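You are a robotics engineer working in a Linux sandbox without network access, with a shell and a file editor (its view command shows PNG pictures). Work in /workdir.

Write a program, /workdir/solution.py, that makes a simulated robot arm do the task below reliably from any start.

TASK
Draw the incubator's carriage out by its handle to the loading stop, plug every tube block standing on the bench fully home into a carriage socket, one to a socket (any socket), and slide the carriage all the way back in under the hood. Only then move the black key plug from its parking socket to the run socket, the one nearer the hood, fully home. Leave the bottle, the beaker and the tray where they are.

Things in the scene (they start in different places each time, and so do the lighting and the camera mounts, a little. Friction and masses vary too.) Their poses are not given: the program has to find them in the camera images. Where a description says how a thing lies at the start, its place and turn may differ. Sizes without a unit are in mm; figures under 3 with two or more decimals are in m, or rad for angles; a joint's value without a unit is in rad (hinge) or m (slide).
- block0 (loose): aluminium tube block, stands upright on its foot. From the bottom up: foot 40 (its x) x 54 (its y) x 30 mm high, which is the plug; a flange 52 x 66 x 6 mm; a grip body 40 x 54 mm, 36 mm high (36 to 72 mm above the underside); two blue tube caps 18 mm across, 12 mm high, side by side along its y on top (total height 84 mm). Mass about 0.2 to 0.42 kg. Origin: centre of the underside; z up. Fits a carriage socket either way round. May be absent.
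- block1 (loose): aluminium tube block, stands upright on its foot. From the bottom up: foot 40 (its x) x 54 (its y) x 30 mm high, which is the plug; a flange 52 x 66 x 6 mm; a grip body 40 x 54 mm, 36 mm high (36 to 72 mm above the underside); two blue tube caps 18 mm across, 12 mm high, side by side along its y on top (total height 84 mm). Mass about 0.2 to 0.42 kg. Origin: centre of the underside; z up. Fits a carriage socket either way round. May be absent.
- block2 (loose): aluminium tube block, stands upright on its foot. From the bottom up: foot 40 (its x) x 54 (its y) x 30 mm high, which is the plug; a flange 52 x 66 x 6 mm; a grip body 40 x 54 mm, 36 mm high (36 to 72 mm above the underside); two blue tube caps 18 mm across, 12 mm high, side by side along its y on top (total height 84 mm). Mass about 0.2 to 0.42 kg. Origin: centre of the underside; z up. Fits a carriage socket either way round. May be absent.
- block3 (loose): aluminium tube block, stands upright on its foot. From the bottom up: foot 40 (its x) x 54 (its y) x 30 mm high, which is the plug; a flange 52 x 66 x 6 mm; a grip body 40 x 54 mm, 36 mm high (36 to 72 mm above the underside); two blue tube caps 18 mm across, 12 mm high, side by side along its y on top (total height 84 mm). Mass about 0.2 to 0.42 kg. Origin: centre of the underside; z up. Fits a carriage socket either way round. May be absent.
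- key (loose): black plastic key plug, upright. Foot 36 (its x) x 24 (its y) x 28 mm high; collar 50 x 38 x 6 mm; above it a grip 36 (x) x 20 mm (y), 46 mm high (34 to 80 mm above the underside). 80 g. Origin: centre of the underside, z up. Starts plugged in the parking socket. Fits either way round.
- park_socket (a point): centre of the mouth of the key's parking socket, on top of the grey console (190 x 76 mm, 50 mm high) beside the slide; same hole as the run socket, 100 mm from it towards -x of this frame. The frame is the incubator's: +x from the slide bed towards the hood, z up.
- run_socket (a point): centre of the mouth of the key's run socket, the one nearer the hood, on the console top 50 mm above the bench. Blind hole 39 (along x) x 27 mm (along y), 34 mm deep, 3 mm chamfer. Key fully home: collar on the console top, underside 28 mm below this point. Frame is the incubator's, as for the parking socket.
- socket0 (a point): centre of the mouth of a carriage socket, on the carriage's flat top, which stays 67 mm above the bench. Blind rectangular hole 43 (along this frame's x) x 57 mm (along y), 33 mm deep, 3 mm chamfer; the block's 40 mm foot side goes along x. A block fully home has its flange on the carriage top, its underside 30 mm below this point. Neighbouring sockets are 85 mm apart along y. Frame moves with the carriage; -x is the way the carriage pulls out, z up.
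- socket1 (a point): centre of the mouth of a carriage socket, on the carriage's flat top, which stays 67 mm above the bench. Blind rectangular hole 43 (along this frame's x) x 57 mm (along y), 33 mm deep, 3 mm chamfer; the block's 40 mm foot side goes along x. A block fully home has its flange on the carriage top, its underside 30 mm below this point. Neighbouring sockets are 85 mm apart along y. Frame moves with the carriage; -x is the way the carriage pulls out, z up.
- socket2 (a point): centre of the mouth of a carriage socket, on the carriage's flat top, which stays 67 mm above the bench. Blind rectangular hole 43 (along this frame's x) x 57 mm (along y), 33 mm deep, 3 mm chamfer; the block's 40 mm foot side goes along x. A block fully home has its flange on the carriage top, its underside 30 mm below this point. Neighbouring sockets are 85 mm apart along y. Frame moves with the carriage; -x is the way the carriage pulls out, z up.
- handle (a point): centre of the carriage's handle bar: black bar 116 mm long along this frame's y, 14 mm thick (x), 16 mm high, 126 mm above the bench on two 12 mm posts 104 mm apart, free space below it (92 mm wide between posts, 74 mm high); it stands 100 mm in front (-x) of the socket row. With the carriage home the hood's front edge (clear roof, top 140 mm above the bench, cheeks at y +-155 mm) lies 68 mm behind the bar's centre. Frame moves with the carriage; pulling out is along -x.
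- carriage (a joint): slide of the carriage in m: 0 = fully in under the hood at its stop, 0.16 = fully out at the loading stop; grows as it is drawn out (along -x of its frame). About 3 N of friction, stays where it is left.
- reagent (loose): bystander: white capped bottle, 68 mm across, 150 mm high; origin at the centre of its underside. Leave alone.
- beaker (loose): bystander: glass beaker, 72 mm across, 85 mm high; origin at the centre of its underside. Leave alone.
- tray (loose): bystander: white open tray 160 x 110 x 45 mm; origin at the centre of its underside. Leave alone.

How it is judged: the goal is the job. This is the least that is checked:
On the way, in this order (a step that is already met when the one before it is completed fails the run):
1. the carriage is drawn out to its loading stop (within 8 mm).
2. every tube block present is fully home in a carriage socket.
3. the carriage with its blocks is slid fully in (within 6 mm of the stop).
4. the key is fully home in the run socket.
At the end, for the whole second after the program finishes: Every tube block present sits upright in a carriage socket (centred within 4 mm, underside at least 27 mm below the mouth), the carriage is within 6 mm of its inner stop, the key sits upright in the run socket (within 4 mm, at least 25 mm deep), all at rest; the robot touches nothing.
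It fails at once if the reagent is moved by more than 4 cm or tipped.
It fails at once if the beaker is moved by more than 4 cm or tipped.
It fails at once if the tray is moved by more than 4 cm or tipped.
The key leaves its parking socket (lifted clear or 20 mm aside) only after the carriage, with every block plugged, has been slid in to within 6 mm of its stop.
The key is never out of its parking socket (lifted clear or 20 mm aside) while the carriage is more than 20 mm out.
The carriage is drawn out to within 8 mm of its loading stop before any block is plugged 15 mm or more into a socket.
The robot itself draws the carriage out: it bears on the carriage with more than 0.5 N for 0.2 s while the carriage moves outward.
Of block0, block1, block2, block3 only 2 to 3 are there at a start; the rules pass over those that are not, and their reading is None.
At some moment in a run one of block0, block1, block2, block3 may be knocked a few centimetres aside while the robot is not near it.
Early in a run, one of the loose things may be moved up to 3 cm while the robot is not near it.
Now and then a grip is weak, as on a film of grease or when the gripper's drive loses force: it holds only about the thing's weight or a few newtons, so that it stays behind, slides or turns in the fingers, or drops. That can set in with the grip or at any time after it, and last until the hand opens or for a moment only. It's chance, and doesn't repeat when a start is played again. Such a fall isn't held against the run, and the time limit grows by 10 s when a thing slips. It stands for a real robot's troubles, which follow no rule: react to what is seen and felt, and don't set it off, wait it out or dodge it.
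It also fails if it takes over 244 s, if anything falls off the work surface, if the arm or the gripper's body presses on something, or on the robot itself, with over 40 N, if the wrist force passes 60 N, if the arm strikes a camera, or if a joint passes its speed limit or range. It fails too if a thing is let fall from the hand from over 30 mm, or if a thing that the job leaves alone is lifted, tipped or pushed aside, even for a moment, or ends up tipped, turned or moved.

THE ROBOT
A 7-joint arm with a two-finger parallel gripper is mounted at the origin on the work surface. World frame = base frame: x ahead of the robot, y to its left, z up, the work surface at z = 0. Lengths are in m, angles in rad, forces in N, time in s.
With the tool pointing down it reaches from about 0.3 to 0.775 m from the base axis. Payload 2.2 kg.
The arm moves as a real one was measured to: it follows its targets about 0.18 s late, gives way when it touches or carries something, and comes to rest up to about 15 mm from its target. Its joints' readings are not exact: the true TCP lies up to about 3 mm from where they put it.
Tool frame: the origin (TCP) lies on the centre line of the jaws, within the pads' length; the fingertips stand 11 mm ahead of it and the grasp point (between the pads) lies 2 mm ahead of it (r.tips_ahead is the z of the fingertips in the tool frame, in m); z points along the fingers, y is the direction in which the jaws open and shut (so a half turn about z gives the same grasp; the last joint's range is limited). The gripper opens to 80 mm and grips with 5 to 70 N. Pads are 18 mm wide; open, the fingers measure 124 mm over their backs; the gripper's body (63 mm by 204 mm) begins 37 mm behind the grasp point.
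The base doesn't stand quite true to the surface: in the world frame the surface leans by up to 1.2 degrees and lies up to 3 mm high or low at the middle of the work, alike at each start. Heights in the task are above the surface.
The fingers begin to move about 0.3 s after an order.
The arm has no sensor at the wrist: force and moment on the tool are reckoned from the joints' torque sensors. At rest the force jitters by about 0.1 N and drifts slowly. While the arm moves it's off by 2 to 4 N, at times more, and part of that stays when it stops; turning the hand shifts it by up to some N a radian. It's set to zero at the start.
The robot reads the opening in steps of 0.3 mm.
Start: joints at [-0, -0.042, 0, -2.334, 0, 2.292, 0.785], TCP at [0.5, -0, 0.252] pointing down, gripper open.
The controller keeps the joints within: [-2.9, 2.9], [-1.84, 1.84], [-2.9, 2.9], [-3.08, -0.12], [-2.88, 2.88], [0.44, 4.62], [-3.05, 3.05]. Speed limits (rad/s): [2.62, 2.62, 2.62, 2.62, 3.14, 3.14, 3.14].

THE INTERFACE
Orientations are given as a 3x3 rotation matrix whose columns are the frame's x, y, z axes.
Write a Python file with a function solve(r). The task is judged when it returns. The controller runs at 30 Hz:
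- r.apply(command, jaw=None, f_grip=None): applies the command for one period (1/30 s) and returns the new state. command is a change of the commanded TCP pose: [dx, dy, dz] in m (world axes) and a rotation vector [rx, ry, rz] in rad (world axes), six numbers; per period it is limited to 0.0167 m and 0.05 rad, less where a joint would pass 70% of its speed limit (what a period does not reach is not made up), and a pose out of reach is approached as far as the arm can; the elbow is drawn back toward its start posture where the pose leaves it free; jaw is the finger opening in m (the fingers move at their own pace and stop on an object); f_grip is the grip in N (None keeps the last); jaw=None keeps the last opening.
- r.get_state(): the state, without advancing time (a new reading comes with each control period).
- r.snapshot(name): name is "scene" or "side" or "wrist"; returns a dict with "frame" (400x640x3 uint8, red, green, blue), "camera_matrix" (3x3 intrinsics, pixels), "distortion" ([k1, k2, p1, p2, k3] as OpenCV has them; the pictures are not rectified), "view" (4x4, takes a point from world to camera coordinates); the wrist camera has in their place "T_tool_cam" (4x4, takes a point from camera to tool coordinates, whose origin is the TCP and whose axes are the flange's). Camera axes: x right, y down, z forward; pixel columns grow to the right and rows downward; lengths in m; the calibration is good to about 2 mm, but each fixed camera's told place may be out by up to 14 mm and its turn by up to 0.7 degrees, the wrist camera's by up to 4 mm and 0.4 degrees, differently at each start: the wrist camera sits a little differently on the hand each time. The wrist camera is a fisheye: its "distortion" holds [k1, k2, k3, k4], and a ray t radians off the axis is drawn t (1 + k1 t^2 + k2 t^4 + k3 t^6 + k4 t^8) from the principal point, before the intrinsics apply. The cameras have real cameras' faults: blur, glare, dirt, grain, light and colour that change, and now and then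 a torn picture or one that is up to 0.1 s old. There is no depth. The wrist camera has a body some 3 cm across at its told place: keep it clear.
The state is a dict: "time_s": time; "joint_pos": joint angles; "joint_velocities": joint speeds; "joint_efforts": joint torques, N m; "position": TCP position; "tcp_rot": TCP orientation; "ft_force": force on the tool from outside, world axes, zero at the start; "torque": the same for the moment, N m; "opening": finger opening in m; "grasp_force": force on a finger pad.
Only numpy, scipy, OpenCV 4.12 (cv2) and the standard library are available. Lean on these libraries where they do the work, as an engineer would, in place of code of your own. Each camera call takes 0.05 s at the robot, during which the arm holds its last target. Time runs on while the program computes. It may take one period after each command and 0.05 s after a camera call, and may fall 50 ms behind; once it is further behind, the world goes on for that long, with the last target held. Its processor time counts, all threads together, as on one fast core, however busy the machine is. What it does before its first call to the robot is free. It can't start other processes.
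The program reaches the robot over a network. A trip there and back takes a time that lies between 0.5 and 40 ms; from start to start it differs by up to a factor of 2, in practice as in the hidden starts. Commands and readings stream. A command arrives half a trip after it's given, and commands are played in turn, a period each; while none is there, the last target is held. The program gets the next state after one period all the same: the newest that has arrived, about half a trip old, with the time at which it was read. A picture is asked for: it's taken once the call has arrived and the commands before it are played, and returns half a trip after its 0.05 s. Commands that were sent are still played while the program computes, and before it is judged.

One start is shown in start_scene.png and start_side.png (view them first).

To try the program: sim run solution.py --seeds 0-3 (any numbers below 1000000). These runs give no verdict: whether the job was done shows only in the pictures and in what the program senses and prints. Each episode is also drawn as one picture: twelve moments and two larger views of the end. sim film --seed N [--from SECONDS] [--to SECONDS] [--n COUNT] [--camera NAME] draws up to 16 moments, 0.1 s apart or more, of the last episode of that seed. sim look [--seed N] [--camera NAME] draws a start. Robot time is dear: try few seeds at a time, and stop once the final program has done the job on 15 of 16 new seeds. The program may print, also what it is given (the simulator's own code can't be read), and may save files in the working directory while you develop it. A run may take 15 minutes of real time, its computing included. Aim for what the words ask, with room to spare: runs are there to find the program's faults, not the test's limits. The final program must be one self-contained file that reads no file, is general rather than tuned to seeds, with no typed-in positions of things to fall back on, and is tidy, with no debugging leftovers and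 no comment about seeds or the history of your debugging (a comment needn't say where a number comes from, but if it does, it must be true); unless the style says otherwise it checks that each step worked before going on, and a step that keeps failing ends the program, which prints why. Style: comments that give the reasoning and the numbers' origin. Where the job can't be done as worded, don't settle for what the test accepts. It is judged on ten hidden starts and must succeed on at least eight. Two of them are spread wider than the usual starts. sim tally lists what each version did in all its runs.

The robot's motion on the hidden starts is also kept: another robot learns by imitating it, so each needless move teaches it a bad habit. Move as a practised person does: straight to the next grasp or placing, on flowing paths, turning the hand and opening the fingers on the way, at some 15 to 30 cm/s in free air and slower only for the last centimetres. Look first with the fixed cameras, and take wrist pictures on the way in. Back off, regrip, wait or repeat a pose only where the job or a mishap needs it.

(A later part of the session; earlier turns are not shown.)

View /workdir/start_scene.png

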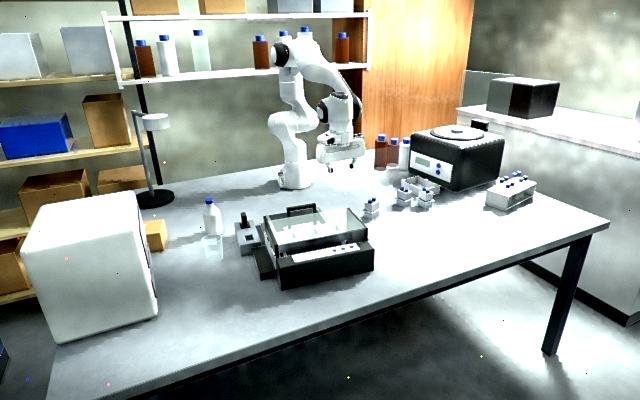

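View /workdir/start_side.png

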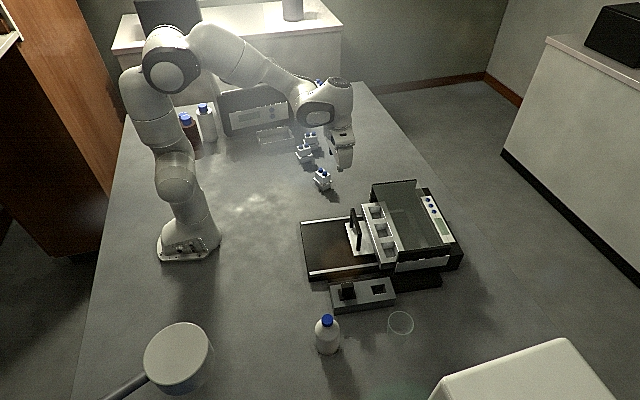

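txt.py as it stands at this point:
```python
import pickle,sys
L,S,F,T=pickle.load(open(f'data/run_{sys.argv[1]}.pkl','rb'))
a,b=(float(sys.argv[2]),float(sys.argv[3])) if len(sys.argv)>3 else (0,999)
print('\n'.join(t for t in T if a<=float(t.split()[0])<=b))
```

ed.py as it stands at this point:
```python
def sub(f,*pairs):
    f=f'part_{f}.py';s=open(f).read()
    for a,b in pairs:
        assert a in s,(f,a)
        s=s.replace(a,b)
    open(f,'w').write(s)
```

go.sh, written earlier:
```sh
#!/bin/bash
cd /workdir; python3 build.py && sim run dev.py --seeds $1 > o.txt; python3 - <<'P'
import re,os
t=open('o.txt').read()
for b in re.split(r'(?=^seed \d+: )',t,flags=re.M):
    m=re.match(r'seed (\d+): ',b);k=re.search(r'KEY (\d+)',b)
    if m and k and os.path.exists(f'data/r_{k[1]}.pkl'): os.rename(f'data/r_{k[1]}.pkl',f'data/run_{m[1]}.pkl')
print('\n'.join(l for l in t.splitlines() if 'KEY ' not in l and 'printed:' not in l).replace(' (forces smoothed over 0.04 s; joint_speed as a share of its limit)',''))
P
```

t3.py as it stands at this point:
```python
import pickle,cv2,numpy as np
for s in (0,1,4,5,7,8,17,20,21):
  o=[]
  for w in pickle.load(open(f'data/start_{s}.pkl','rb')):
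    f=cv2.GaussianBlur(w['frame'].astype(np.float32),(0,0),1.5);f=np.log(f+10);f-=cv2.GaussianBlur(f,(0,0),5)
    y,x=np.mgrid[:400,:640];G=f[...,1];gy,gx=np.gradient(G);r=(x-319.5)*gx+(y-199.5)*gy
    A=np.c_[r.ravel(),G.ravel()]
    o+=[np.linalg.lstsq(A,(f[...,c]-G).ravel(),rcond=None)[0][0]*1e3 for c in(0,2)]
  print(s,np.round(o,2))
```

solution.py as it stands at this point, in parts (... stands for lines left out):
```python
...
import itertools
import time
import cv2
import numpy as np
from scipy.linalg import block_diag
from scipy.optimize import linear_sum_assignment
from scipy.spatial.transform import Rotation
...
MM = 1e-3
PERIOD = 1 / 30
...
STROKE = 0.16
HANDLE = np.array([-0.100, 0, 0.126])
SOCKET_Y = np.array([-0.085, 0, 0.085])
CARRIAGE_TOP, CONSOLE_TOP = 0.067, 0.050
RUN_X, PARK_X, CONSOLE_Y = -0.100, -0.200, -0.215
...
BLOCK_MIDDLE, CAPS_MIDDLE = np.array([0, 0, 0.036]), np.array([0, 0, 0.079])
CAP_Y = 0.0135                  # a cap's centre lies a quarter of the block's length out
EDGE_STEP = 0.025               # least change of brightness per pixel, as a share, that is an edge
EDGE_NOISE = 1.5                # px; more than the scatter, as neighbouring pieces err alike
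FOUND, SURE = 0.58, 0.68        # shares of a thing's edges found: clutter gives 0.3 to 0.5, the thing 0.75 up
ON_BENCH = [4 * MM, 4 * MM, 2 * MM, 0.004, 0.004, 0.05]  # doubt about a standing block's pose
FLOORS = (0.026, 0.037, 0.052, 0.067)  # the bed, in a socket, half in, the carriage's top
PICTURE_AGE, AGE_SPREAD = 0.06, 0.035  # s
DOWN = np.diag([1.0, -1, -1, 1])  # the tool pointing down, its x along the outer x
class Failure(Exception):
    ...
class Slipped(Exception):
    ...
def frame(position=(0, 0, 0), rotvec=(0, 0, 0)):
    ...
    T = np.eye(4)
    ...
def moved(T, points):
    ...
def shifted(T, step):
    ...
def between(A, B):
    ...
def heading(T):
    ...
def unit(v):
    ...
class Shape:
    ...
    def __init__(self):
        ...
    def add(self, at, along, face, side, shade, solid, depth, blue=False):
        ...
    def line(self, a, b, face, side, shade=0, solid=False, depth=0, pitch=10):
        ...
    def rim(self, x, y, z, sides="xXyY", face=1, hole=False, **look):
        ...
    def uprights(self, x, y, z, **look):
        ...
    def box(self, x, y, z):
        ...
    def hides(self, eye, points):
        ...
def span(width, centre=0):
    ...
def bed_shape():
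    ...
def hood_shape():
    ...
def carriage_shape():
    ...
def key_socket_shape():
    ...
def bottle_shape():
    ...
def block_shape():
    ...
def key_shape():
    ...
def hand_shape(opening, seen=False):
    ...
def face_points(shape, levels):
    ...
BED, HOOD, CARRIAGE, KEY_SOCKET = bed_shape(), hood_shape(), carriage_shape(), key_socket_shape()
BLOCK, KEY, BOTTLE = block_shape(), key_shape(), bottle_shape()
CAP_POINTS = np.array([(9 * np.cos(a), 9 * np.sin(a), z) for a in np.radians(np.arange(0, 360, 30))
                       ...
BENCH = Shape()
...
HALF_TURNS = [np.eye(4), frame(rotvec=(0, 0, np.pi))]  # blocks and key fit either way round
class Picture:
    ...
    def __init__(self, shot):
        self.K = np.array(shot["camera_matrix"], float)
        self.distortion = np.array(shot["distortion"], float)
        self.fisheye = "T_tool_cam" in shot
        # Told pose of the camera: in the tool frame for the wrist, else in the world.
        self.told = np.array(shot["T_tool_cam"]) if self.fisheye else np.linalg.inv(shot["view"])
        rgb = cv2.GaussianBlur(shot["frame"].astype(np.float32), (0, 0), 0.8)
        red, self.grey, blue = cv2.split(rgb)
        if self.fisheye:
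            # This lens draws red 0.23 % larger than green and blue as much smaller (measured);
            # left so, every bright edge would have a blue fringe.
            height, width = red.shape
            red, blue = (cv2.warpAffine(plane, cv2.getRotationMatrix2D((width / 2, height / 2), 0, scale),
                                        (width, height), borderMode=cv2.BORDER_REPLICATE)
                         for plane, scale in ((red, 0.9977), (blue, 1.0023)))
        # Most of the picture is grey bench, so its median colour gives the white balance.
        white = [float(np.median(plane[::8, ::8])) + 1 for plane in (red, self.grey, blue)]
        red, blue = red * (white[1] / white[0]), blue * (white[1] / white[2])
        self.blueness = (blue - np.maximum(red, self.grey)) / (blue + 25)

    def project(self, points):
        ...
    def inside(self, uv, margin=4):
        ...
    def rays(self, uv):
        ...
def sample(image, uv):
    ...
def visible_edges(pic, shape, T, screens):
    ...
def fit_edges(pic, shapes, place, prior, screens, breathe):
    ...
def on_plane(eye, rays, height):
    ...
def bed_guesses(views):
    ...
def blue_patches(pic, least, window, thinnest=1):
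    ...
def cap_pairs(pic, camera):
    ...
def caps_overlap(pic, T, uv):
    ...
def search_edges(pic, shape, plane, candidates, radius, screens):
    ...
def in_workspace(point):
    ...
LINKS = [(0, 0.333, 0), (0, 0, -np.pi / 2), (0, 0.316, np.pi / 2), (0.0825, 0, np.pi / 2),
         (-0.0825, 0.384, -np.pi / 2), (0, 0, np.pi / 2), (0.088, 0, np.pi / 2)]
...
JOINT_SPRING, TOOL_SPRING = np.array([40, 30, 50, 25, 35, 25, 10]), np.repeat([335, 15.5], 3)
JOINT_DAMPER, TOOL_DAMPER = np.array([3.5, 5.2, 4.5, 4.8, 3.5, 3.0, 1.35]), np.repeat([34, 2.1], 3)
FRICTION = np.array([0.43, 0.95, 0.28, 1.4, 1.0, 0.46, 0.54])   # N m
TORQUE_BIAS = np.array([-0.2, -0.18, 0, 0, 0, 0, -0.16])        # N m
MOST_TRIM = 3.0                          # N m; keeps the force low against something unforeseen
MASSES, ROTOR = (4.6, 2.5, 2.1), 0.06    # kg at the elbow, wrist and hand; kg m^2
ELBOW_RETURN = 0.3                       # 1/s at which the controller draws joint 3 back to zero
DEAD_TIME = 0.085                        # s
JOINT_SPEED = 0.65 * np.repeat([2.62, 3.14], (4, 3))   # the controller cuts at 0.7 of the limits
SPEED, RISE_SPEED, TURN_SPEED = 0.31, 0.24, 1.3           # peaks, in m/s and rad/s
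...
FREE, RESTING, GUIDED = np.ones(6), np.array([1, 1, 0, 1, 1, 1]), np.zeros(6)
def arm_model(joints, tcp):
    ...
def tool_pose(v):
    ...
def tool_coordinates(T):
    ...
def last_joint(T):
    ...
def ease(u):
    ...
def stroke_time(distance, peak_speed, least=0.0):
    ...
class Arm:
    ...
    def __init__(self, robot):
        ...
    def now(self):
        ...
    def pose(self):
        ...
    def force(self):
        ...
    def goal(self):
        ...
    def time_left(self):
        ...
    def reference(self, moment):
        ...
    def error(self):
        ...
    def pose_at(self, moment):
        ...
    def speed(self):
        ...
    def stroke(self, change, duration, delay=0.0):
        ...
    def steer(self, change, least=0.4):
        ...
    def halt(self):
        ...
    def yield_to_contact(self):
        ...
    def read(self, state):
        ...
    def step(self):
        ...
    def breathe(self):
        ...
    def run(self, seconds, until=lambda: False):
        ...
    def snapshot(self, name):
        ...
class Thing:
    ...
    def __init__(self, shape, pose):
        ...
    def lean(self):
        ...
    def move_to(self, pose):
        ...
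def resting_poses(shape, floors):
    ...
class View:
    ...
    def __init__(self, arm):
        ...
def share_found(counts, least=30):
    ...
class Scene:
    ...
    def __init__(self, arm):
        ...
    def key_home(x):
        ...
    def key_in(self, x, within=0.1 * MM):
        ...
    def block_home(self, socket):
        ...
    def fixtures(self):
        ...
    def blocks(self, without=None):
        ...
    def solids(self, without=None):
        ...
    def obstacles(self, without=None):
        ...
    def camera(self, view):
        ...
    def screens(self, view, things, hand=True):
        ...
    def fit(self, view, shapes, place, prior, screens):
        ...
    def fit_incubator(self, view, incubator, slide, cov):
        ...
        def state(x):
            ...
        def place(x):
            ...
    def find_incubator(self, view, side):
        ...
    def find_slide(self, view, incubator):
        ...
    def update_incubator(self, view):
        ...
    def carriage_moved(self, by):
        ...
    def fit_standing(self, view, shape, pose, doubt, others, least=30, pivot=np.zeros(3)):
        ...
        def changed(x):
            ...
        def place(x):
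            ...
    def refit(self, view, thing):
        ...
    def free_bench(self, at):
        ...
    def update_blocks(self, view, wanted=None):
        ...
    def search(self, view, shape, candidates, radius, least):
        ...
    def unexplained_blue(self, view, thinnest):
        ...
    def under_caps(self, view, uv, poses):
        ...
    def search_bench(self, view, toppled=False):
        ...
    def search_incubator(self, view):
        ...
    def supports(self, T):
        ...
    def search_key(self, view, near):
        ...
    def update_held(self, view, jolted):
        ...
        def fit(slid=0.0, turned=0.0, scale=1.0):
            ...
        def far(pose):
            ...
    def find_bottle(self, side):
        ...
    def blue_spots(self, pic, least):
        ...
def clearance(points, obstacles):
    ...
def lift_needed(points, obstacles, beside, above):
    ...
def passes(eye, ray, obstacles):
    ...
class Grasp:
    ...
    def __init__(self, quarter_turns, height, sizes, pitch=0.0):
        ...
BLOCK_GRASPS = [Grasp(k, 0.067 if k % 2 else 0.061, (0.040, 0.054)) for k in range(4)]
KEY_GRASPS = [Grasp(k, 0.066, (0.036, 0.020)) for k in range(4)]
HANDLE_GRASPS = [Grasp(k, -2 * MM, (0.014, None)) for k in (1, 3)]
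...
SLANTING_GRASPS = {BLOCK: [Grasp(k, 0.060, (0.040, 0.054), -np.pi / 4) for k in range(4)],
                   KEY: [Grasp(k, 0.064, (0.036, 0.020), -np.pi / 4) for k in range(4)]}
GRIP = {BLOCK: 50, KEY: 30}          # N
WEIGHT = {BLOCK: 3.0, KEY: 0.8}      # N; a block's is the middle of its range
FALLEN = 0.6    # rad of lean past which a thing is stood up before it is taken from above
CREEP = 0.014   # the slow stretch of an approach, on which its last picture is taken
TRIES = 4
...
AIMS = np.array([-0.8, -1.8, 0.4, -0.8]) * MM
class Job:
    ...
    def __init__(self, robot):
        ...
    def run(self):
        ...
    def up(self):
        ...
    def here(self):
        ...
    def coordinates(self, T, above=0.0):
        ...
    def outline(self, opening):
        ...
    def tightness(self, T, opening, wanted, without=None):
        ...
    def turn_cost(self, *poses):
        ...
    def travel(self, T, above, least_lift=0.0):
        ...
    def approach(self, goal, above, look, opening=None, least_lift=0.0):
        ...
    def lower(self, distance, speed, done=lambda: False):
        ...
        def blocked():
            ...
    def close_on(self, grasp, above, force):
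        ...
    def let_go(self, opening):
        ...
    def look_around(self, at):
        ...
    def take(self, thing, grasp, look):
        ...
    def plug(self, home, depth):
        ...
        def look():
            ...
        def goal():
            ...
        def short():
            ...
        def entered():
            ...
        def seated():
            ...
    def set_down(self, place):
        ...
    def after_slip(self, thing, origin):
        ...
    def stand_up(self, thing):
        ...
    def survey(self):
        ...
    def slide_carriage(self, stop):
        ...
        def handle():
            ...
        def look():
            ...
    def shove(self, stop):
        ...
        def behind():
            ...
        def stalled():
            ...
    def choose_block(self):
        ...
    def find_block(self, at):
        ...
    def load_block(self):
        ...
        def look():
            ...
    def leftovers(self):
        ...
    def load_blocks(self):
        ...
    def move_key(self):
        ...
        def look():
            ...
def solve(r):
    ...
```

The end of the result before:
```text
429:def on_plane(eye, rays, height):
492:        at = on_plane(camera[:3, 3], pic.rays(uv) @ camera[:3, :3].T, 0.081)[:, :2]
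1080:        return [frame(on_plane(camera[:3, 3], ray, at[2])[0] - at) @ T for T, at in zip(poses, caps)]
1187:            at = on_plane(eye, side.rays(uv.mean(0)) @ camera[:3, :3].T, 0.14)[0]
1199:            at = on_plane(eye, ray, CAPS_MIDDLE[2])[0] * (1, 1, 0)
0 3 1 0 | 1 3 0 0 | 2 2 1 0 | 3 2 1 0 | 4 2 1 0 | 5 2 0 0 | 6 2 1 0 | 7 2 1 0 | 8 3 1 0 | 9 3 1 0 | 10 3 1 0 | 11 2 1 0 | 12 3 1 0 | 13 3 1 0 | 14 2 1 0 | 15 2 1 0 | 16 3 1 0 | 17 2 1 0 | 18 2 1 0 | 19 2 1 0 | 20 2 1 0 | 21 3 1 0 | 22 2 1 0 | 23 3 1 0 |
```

```bash
cd /workdir; md5sum solution.py; sim run solution.py --seeds 100-103 | sed 's/ (forces smoothed.*limit)//'
```

```text
b193d4409570dc7b7ca59a7e53f3c6a1  solution.py
seed 100: ran (48.72 s, 0.78 s of it while the program computed)
  peaks: {'wrist_N': 11.12, 'joint_speed': 0.54}
  printed:
    the carriage is out
    a block is 38 mm from where it was last seen
    a block is plugged into socket 0
    a block is plugged into socket 1
    a block is plugged into socket 2
    the carriage is in
    done: blocks plugged, carriage in, key in the run socket
seed 101: ran (50.14 s, 0.59 s of it while the program computed)
  peaks: {'wrist_N': 11.81, 'joint_speed': 0.44}
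  printed:
    the carriage is out
    a block is plugged into socket 0
    a block is plugged into socket 1
    a block is plugged into socket 2
    the carriage is in
    done: blocks plugged, carriage in, key in the run socket
seed 102: ran (44.9 s, 0.84 s of it while the program computed)
  peaks: {'wrist_N': 11.76, 'joint_speed': 0.51}
  printed:
    the carriage is out
    a block is plugged into socket 0
    a block is 48 mm from where it was last seen
    a block is plugged into socket 2
    the carriage is in
    done: blocks plugged, carriage in, key in the run socket
seed 103: ran (39.0 s, 1.08 s of it while the program computed)
  peaks: {'wrist_N': 12.9, 'joint_speed': 0.37}
  printed:
    the carriage is out
    a block is plugged into socket 0
    a block is plugged into socket 2
    the carriage is in
    done: blocks plugged, carriage in, key in the run socket
seed 100 drawn, picture: /workdir/pics/film_61_100.png
seed 101 drawn, picture: /workdir/pics/film_61_101.png
seed 102 drawn, picture: /workdir/pics/film_61_102.png
seed 103 drawn, picture: /workdir/pics/film_61_103.png
4 run
```

```bash
cd /workdir; cat > ends.py <<'P'
import cv2,numpy as np,sys,glob
rows=[]
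for s in sys.argv[1:]:
    im=cv2.imread(sorted(glob.glob(f'pics/film_*_{s}.png'))[-1])
    a=cv2.resize(im[:225,:300],(600,450));cv2.putText(a,s,(250,40),0,1.2,(0,0,255),2)
    rows.append(np.hstack([a,im[675:1125]]))
cv2.imwrite('m1.png',np.vstack(rows))
P
python3 ends.py 100 101 102 103
```

View /workdir/m1.png

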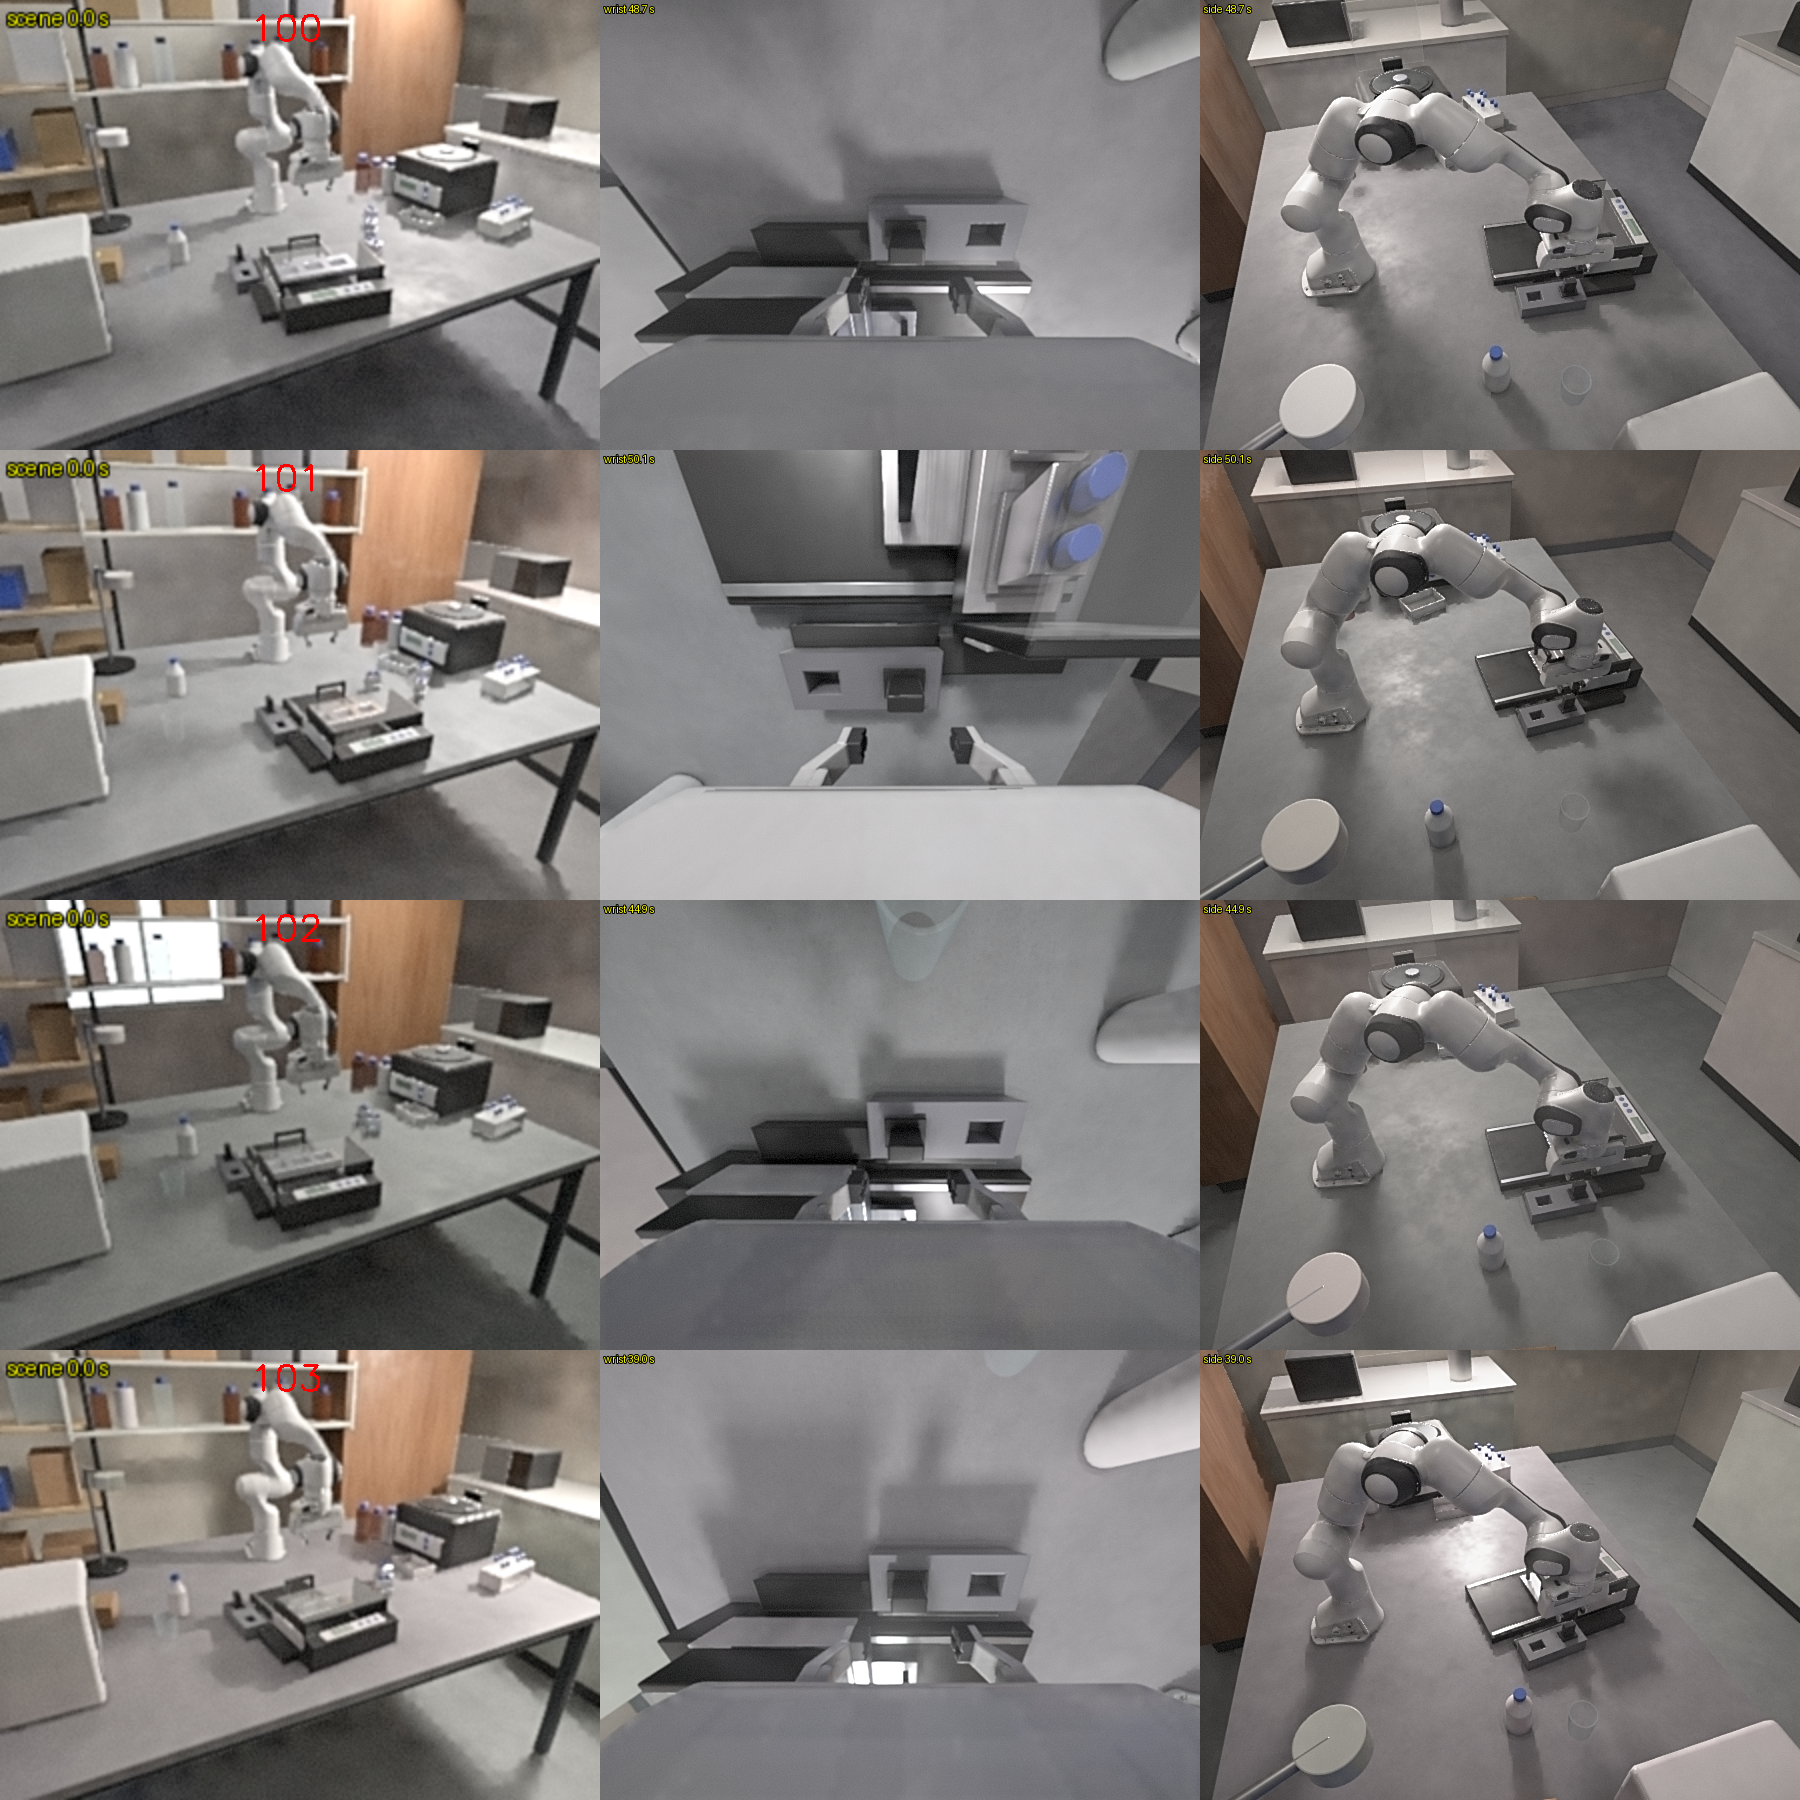

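```bash
cd /workdir; sim film --seed 102 --from 14 --to 31 --n 16 --camera wrist
```

```text
picture: /workdir/pics/part_0_102.png
```

View /workdir/pics/part_0_102.png

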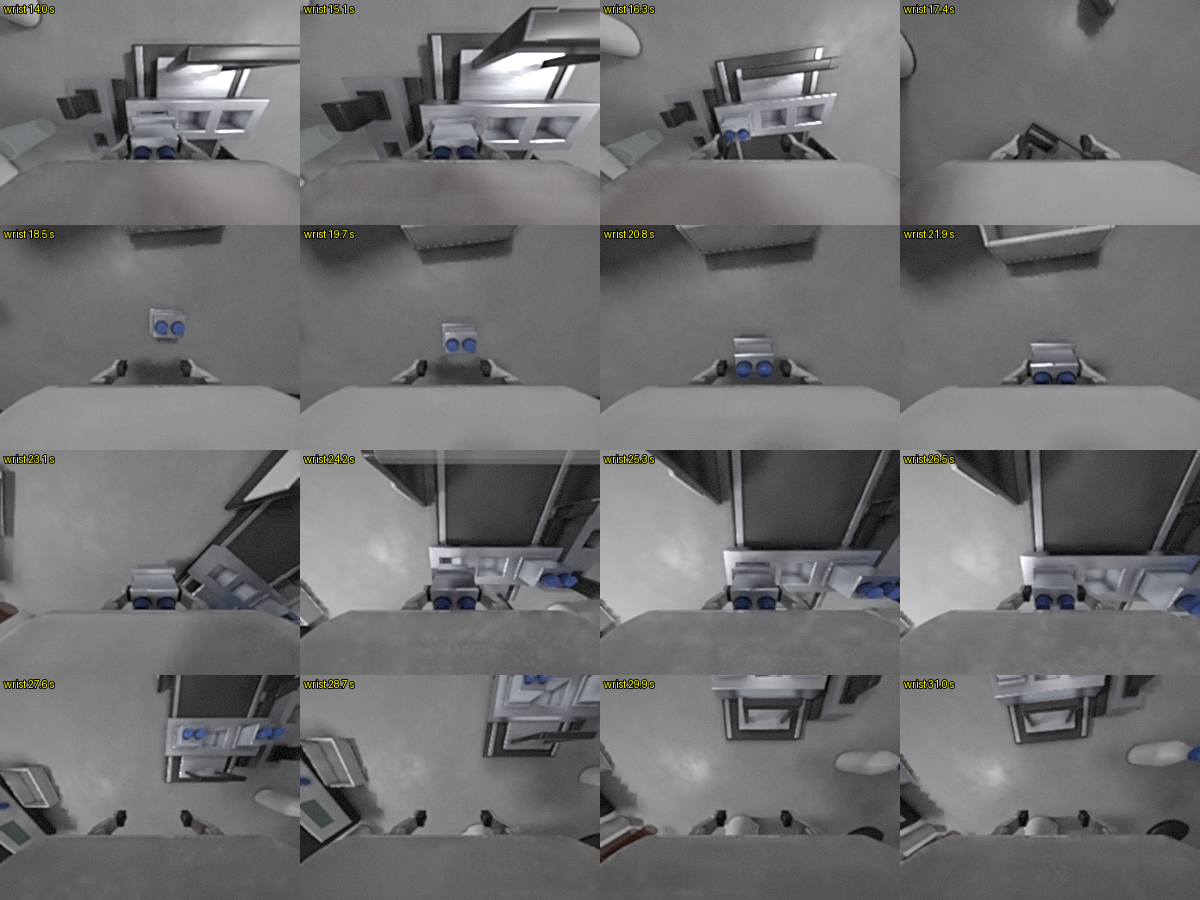

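```bash
cd /workdir; export OPENBLAS_NUM_THREADS=1; ./go.sh 102; python3 txt.py 102 25 34 | cut -c1-140; python3 - <<'P'
import pickle,cv2,numpy as np,dev as s
L,S,F,T=pickle.load(open('data/run_102.pkl','rb'))
out=[]
for d in S[2:]:
    if d['name']!='wrist' and len(out)<3:
        p=s.Picture(d);f=d['frame'][...,::-1].copy()
        for uv in s.blue_patches(p,.14 if d['name']=='scene' else .2,11): cv2.circle(f,tuple(map(int,uv.mean(0))),7,(0,0,255))
        out.append(np.hstack([f,cv2.applyColorMap(np.clip(p.blueness*500,0,255).astype(np.uint8),cv2.COLORMAP_JET)]))
cv2.imwrite('m1.png',cv2.resize(np.vstack(out),None,fx=1.4,fy=1.4))
P
```

View /workdir/m1.png

```text
seed 102: ran (47.3 s, 1.06 s of it while the program computed)
  peaks: {'wrist_N': 11.38, 'joint_speed': 0.51}
    6.0 the carriage is out
    15.4 a block is plugged into socket 0
    19.3 a block is 48 mm from where it was last seen
    26.4 a block is plugged into socket 2
    38.5 the carriage is in
    45.9 done: blocks plugged, carriage in, key in the run socket
seed 102 drawn, picture: /workdir/pics/film_62_102.png
1 run
 25.93 lowered short 0.5 off [ 0.6  0.1  0.5  9.6 -4.6 -4.7] force [ 0.5 -1.  -3.3] err [ 1.1 -0.4  4.5  9.4 -5.1 -4.5]
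 25.93   held[15] [74 68] 0.92 dx [ 0.4 -0.1 -2.1 -0.7  8.9 -0.8] at [ 0.5 -0.1 60.9] grip 50.0
 25.93   inc[15] [60 44 24 21  0  0  0  0] dx [ 0.1  0.9  1.1  1.   0.  -0.4  0. ] mount [ 1.3  1.7 -0.5 -0.9 -2.9  4.7] age 6 v 4 q 159.0
 25.93 seen short -1.2 off [-0.1 -0.5 -1.2  9.4 -3.  -2.8]
 26.35 PRINT a block is plugged into socket 2
 26.35 spot [-352.  598.    0.] across 30
 26.35 spot [-468.  302.    0.] across 25
 26.35 spot [-379.  246.    0.] across 22
 26.35 spot [-377.  245.    0.] across 24
 26.35 travel top 153 rise 153 across [-211.  173.   -6.  -11.   -4.    2.] up 1.19 wait 0.30 span 1.65 sink 1.25 down 0.83
 28.60   inc[19] [38 34 63 57 32 32 17 15] dx [ 1.8 -1.3  1.6  0.   2.7 -0.7  0.2] mount [ 1.5  1.6 -0.5 -2.1 -3.7  4.4] age 4 v 8 q 159.3
 28.60 spot [-350.  595.    0.] across 27
 28.60 spot [-443.    8.    0.] across 25
 28.60 spot [-351.  596.    0.] across 28
 28.60 spot [-442.    8.    0.] across 25
 28.60 travel top 3 rise 3 across [ 51. 346.  -9.   0.   3.  -0.] up 0.75 wait 0.00 span 2.12 sink 1.20 down 1.06
 31.22   inc[23] [12 10 25 24  0  0  0  0] dx [ 1.5 -0.9  0.8  1.3 -0.9 -2.8 -0. ] mount [ 1.6  1.5 -0.6 -2.2 -4.7  6. ] age -7 v 4 q 159.3
 31.22 spot [-441.    6.    0.] across 23
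 31.22 travel top 0 rise -80 across [   58.  -599.    16.     0.     0. -1568.] up 0.75 wait 0.00 span 3.64 sink 1.95 down 1.82
```

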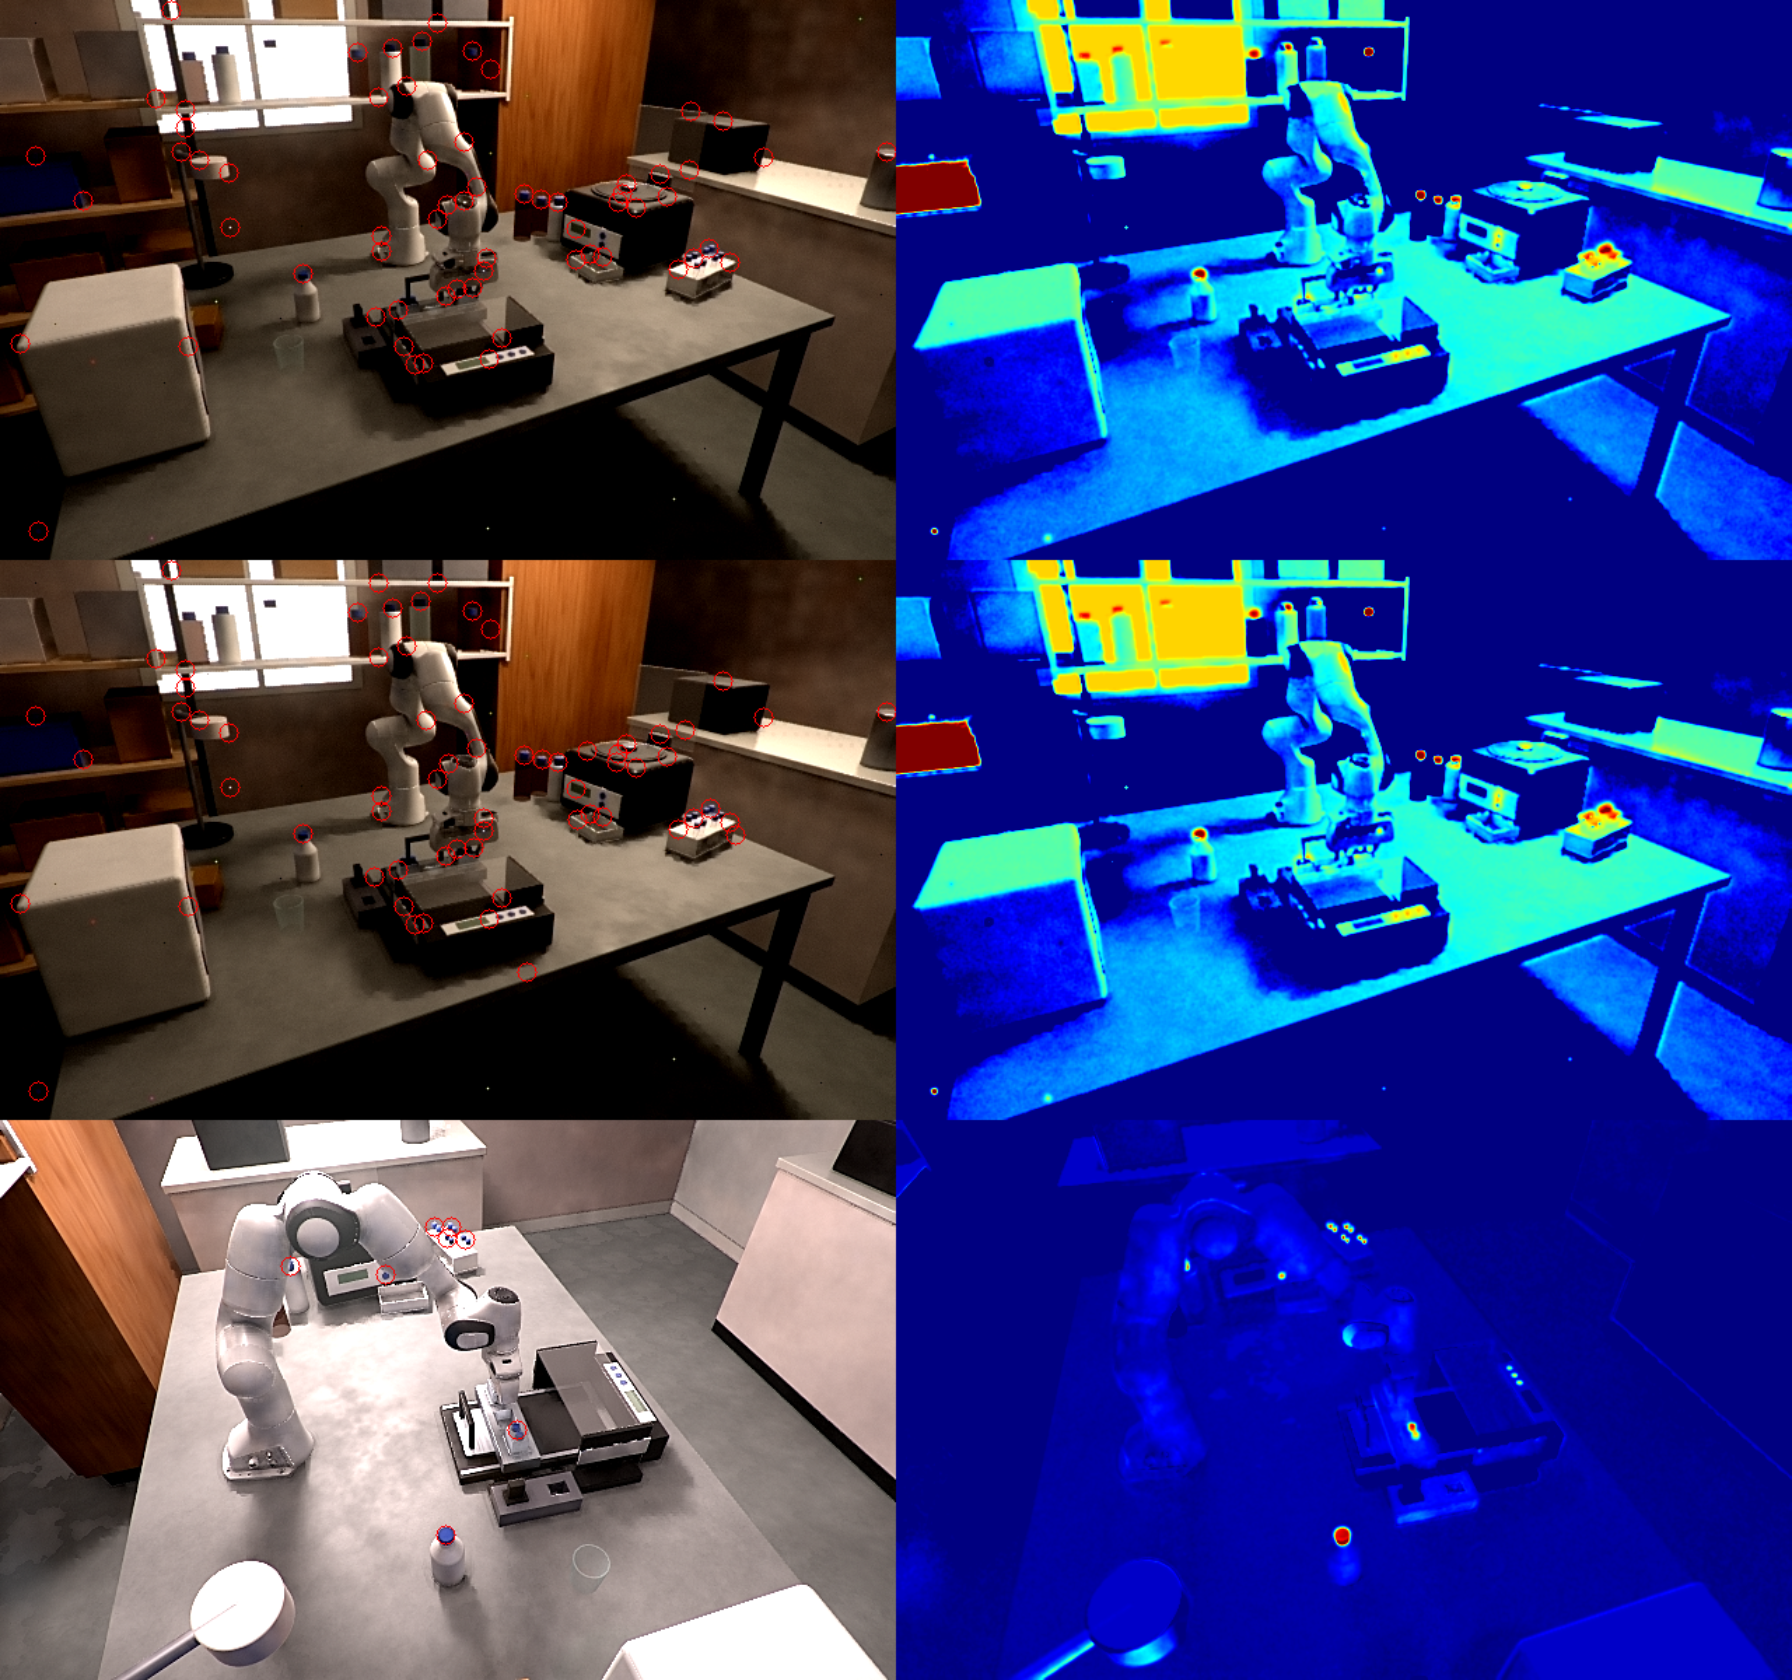

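```bash
cd /workdir; export OPENBLAS_NUM_THREADS=1; cat > sp.py <<'P'
import pickle,glob,sys
from solution import *
class Fake:
    def __init__(s,sn): s.sn={a['name']:a for a in sn}
    def get_state(s): return s.sn['wrist']['st']
    def snapshot(s,n): return s.sn[n]
    def apply(s,*a,**k): return s.get_state()
tot=0;hit={'scene':0,'side':0,'any':0};false=[];cnt=[];bot=0
for s in range(24):
    j=Job(Fake(pickle.load(open(f'data/start_{s}.pkl','rb'))));j.survey();c=j.scene;B=c.loose;c.loose=[];cnt.append(len(B))
    sp={n:c.blue_spots(j.arm.snapshot(n),l) for n,l in (('scene',.14),('side',.2))}
    c.loose=B;c.find_bottle(j.arm.snapshot('side'));bot+=len(c.bottles)
    for b in B:
        tot+=1;h={n:any(np.linalg.norm(a[:2]-b.pose[:2,3])<.09 for a in sp[n]) for n in sp}
        for n in h: hit[n]+=h[n]
        hit['any']+=any(h.values())
    false+=[(s,n) for n in sp for a in sp[n] if min(np.linalg.norm(a[:2]-b.pose[:2,3]) for b in B)>.09]
print(cnt,tot,hit,false,'bottles',bot)
for f in sorted(glob.glob('data/run_*.pkl')):
    S=pickle.load(open(f,'rb'))[1];j=Job(Fake([S[0],S[1]]));j.survey();c=j.scene;c.loose=[];c.slide=.16;c.plugged={0,2}
    r=[(d['name'],len(c.blue_spots(Picture(d),.14 if d['name']=='scene' else .2))) for d in S[2:] if d['name']!='wrist'][:-1]
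    if any(n for _,n in r): print(f,r)
P
python3 sp.py; python3 - <<'P'
from ed import sub
sub('vis',('''        # Most of the picture is grey bench, so its median colour gives the white balance.
        white = [float(np.median(plane[::8, ::8])) + 1 for plane in (red, self.grey, blue)]
        red, blue = red * (white[1] / white[0]), blue * (white[1] / white[2])
''','''        # Most of the picture is grey, so its median colour gives the white balance.  A cast can
        # differ between the dark and the bright parts; the balance that gives less blue is taken.
        few = np.stack([plane[::8, ::8].ravel() + 1 for plane in (red, self.grey, blue)], 1)
        bright = few[few[:, 1] >= np.percentile(few[:, 1], 80)]
        gains = np.array([np.median(part[:, 1:2] / part, axis=0) for part in (few, bright)])
        red, blue = red * gains[:, 0].max(), blue * gains[:, 2].min()
'''))
P
python3 build.py; python3 sp.py
```

```text
[3, 3, 2, 2, 2, 2, 2, 2, 3, 3, 3, 2, 3, 3, 2, 2, 3, 2, 2, 2, 2, 3, 2, 3] 58 {'scene': 30, 'side': 27, 'any': 44} [] bottles 22
data/run_102.pkl [('scene', 3), ('scene', 1), ('side', 0), ('scene', 2), ('scene', 2), ('side', 0), ('scene', 1), ('scene', 0), ('side', 0)]
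[3, 3, 2, 2, 2, 2, 2, 2, 3, 3, 3, 2, 3, 3, 2, 2, 3, 2, 2, 2, 2, 3, 2, 3] 58 {'scene': 30, 'side': 27, 'any': 44} [(2, 'scene')] bottles 22
```

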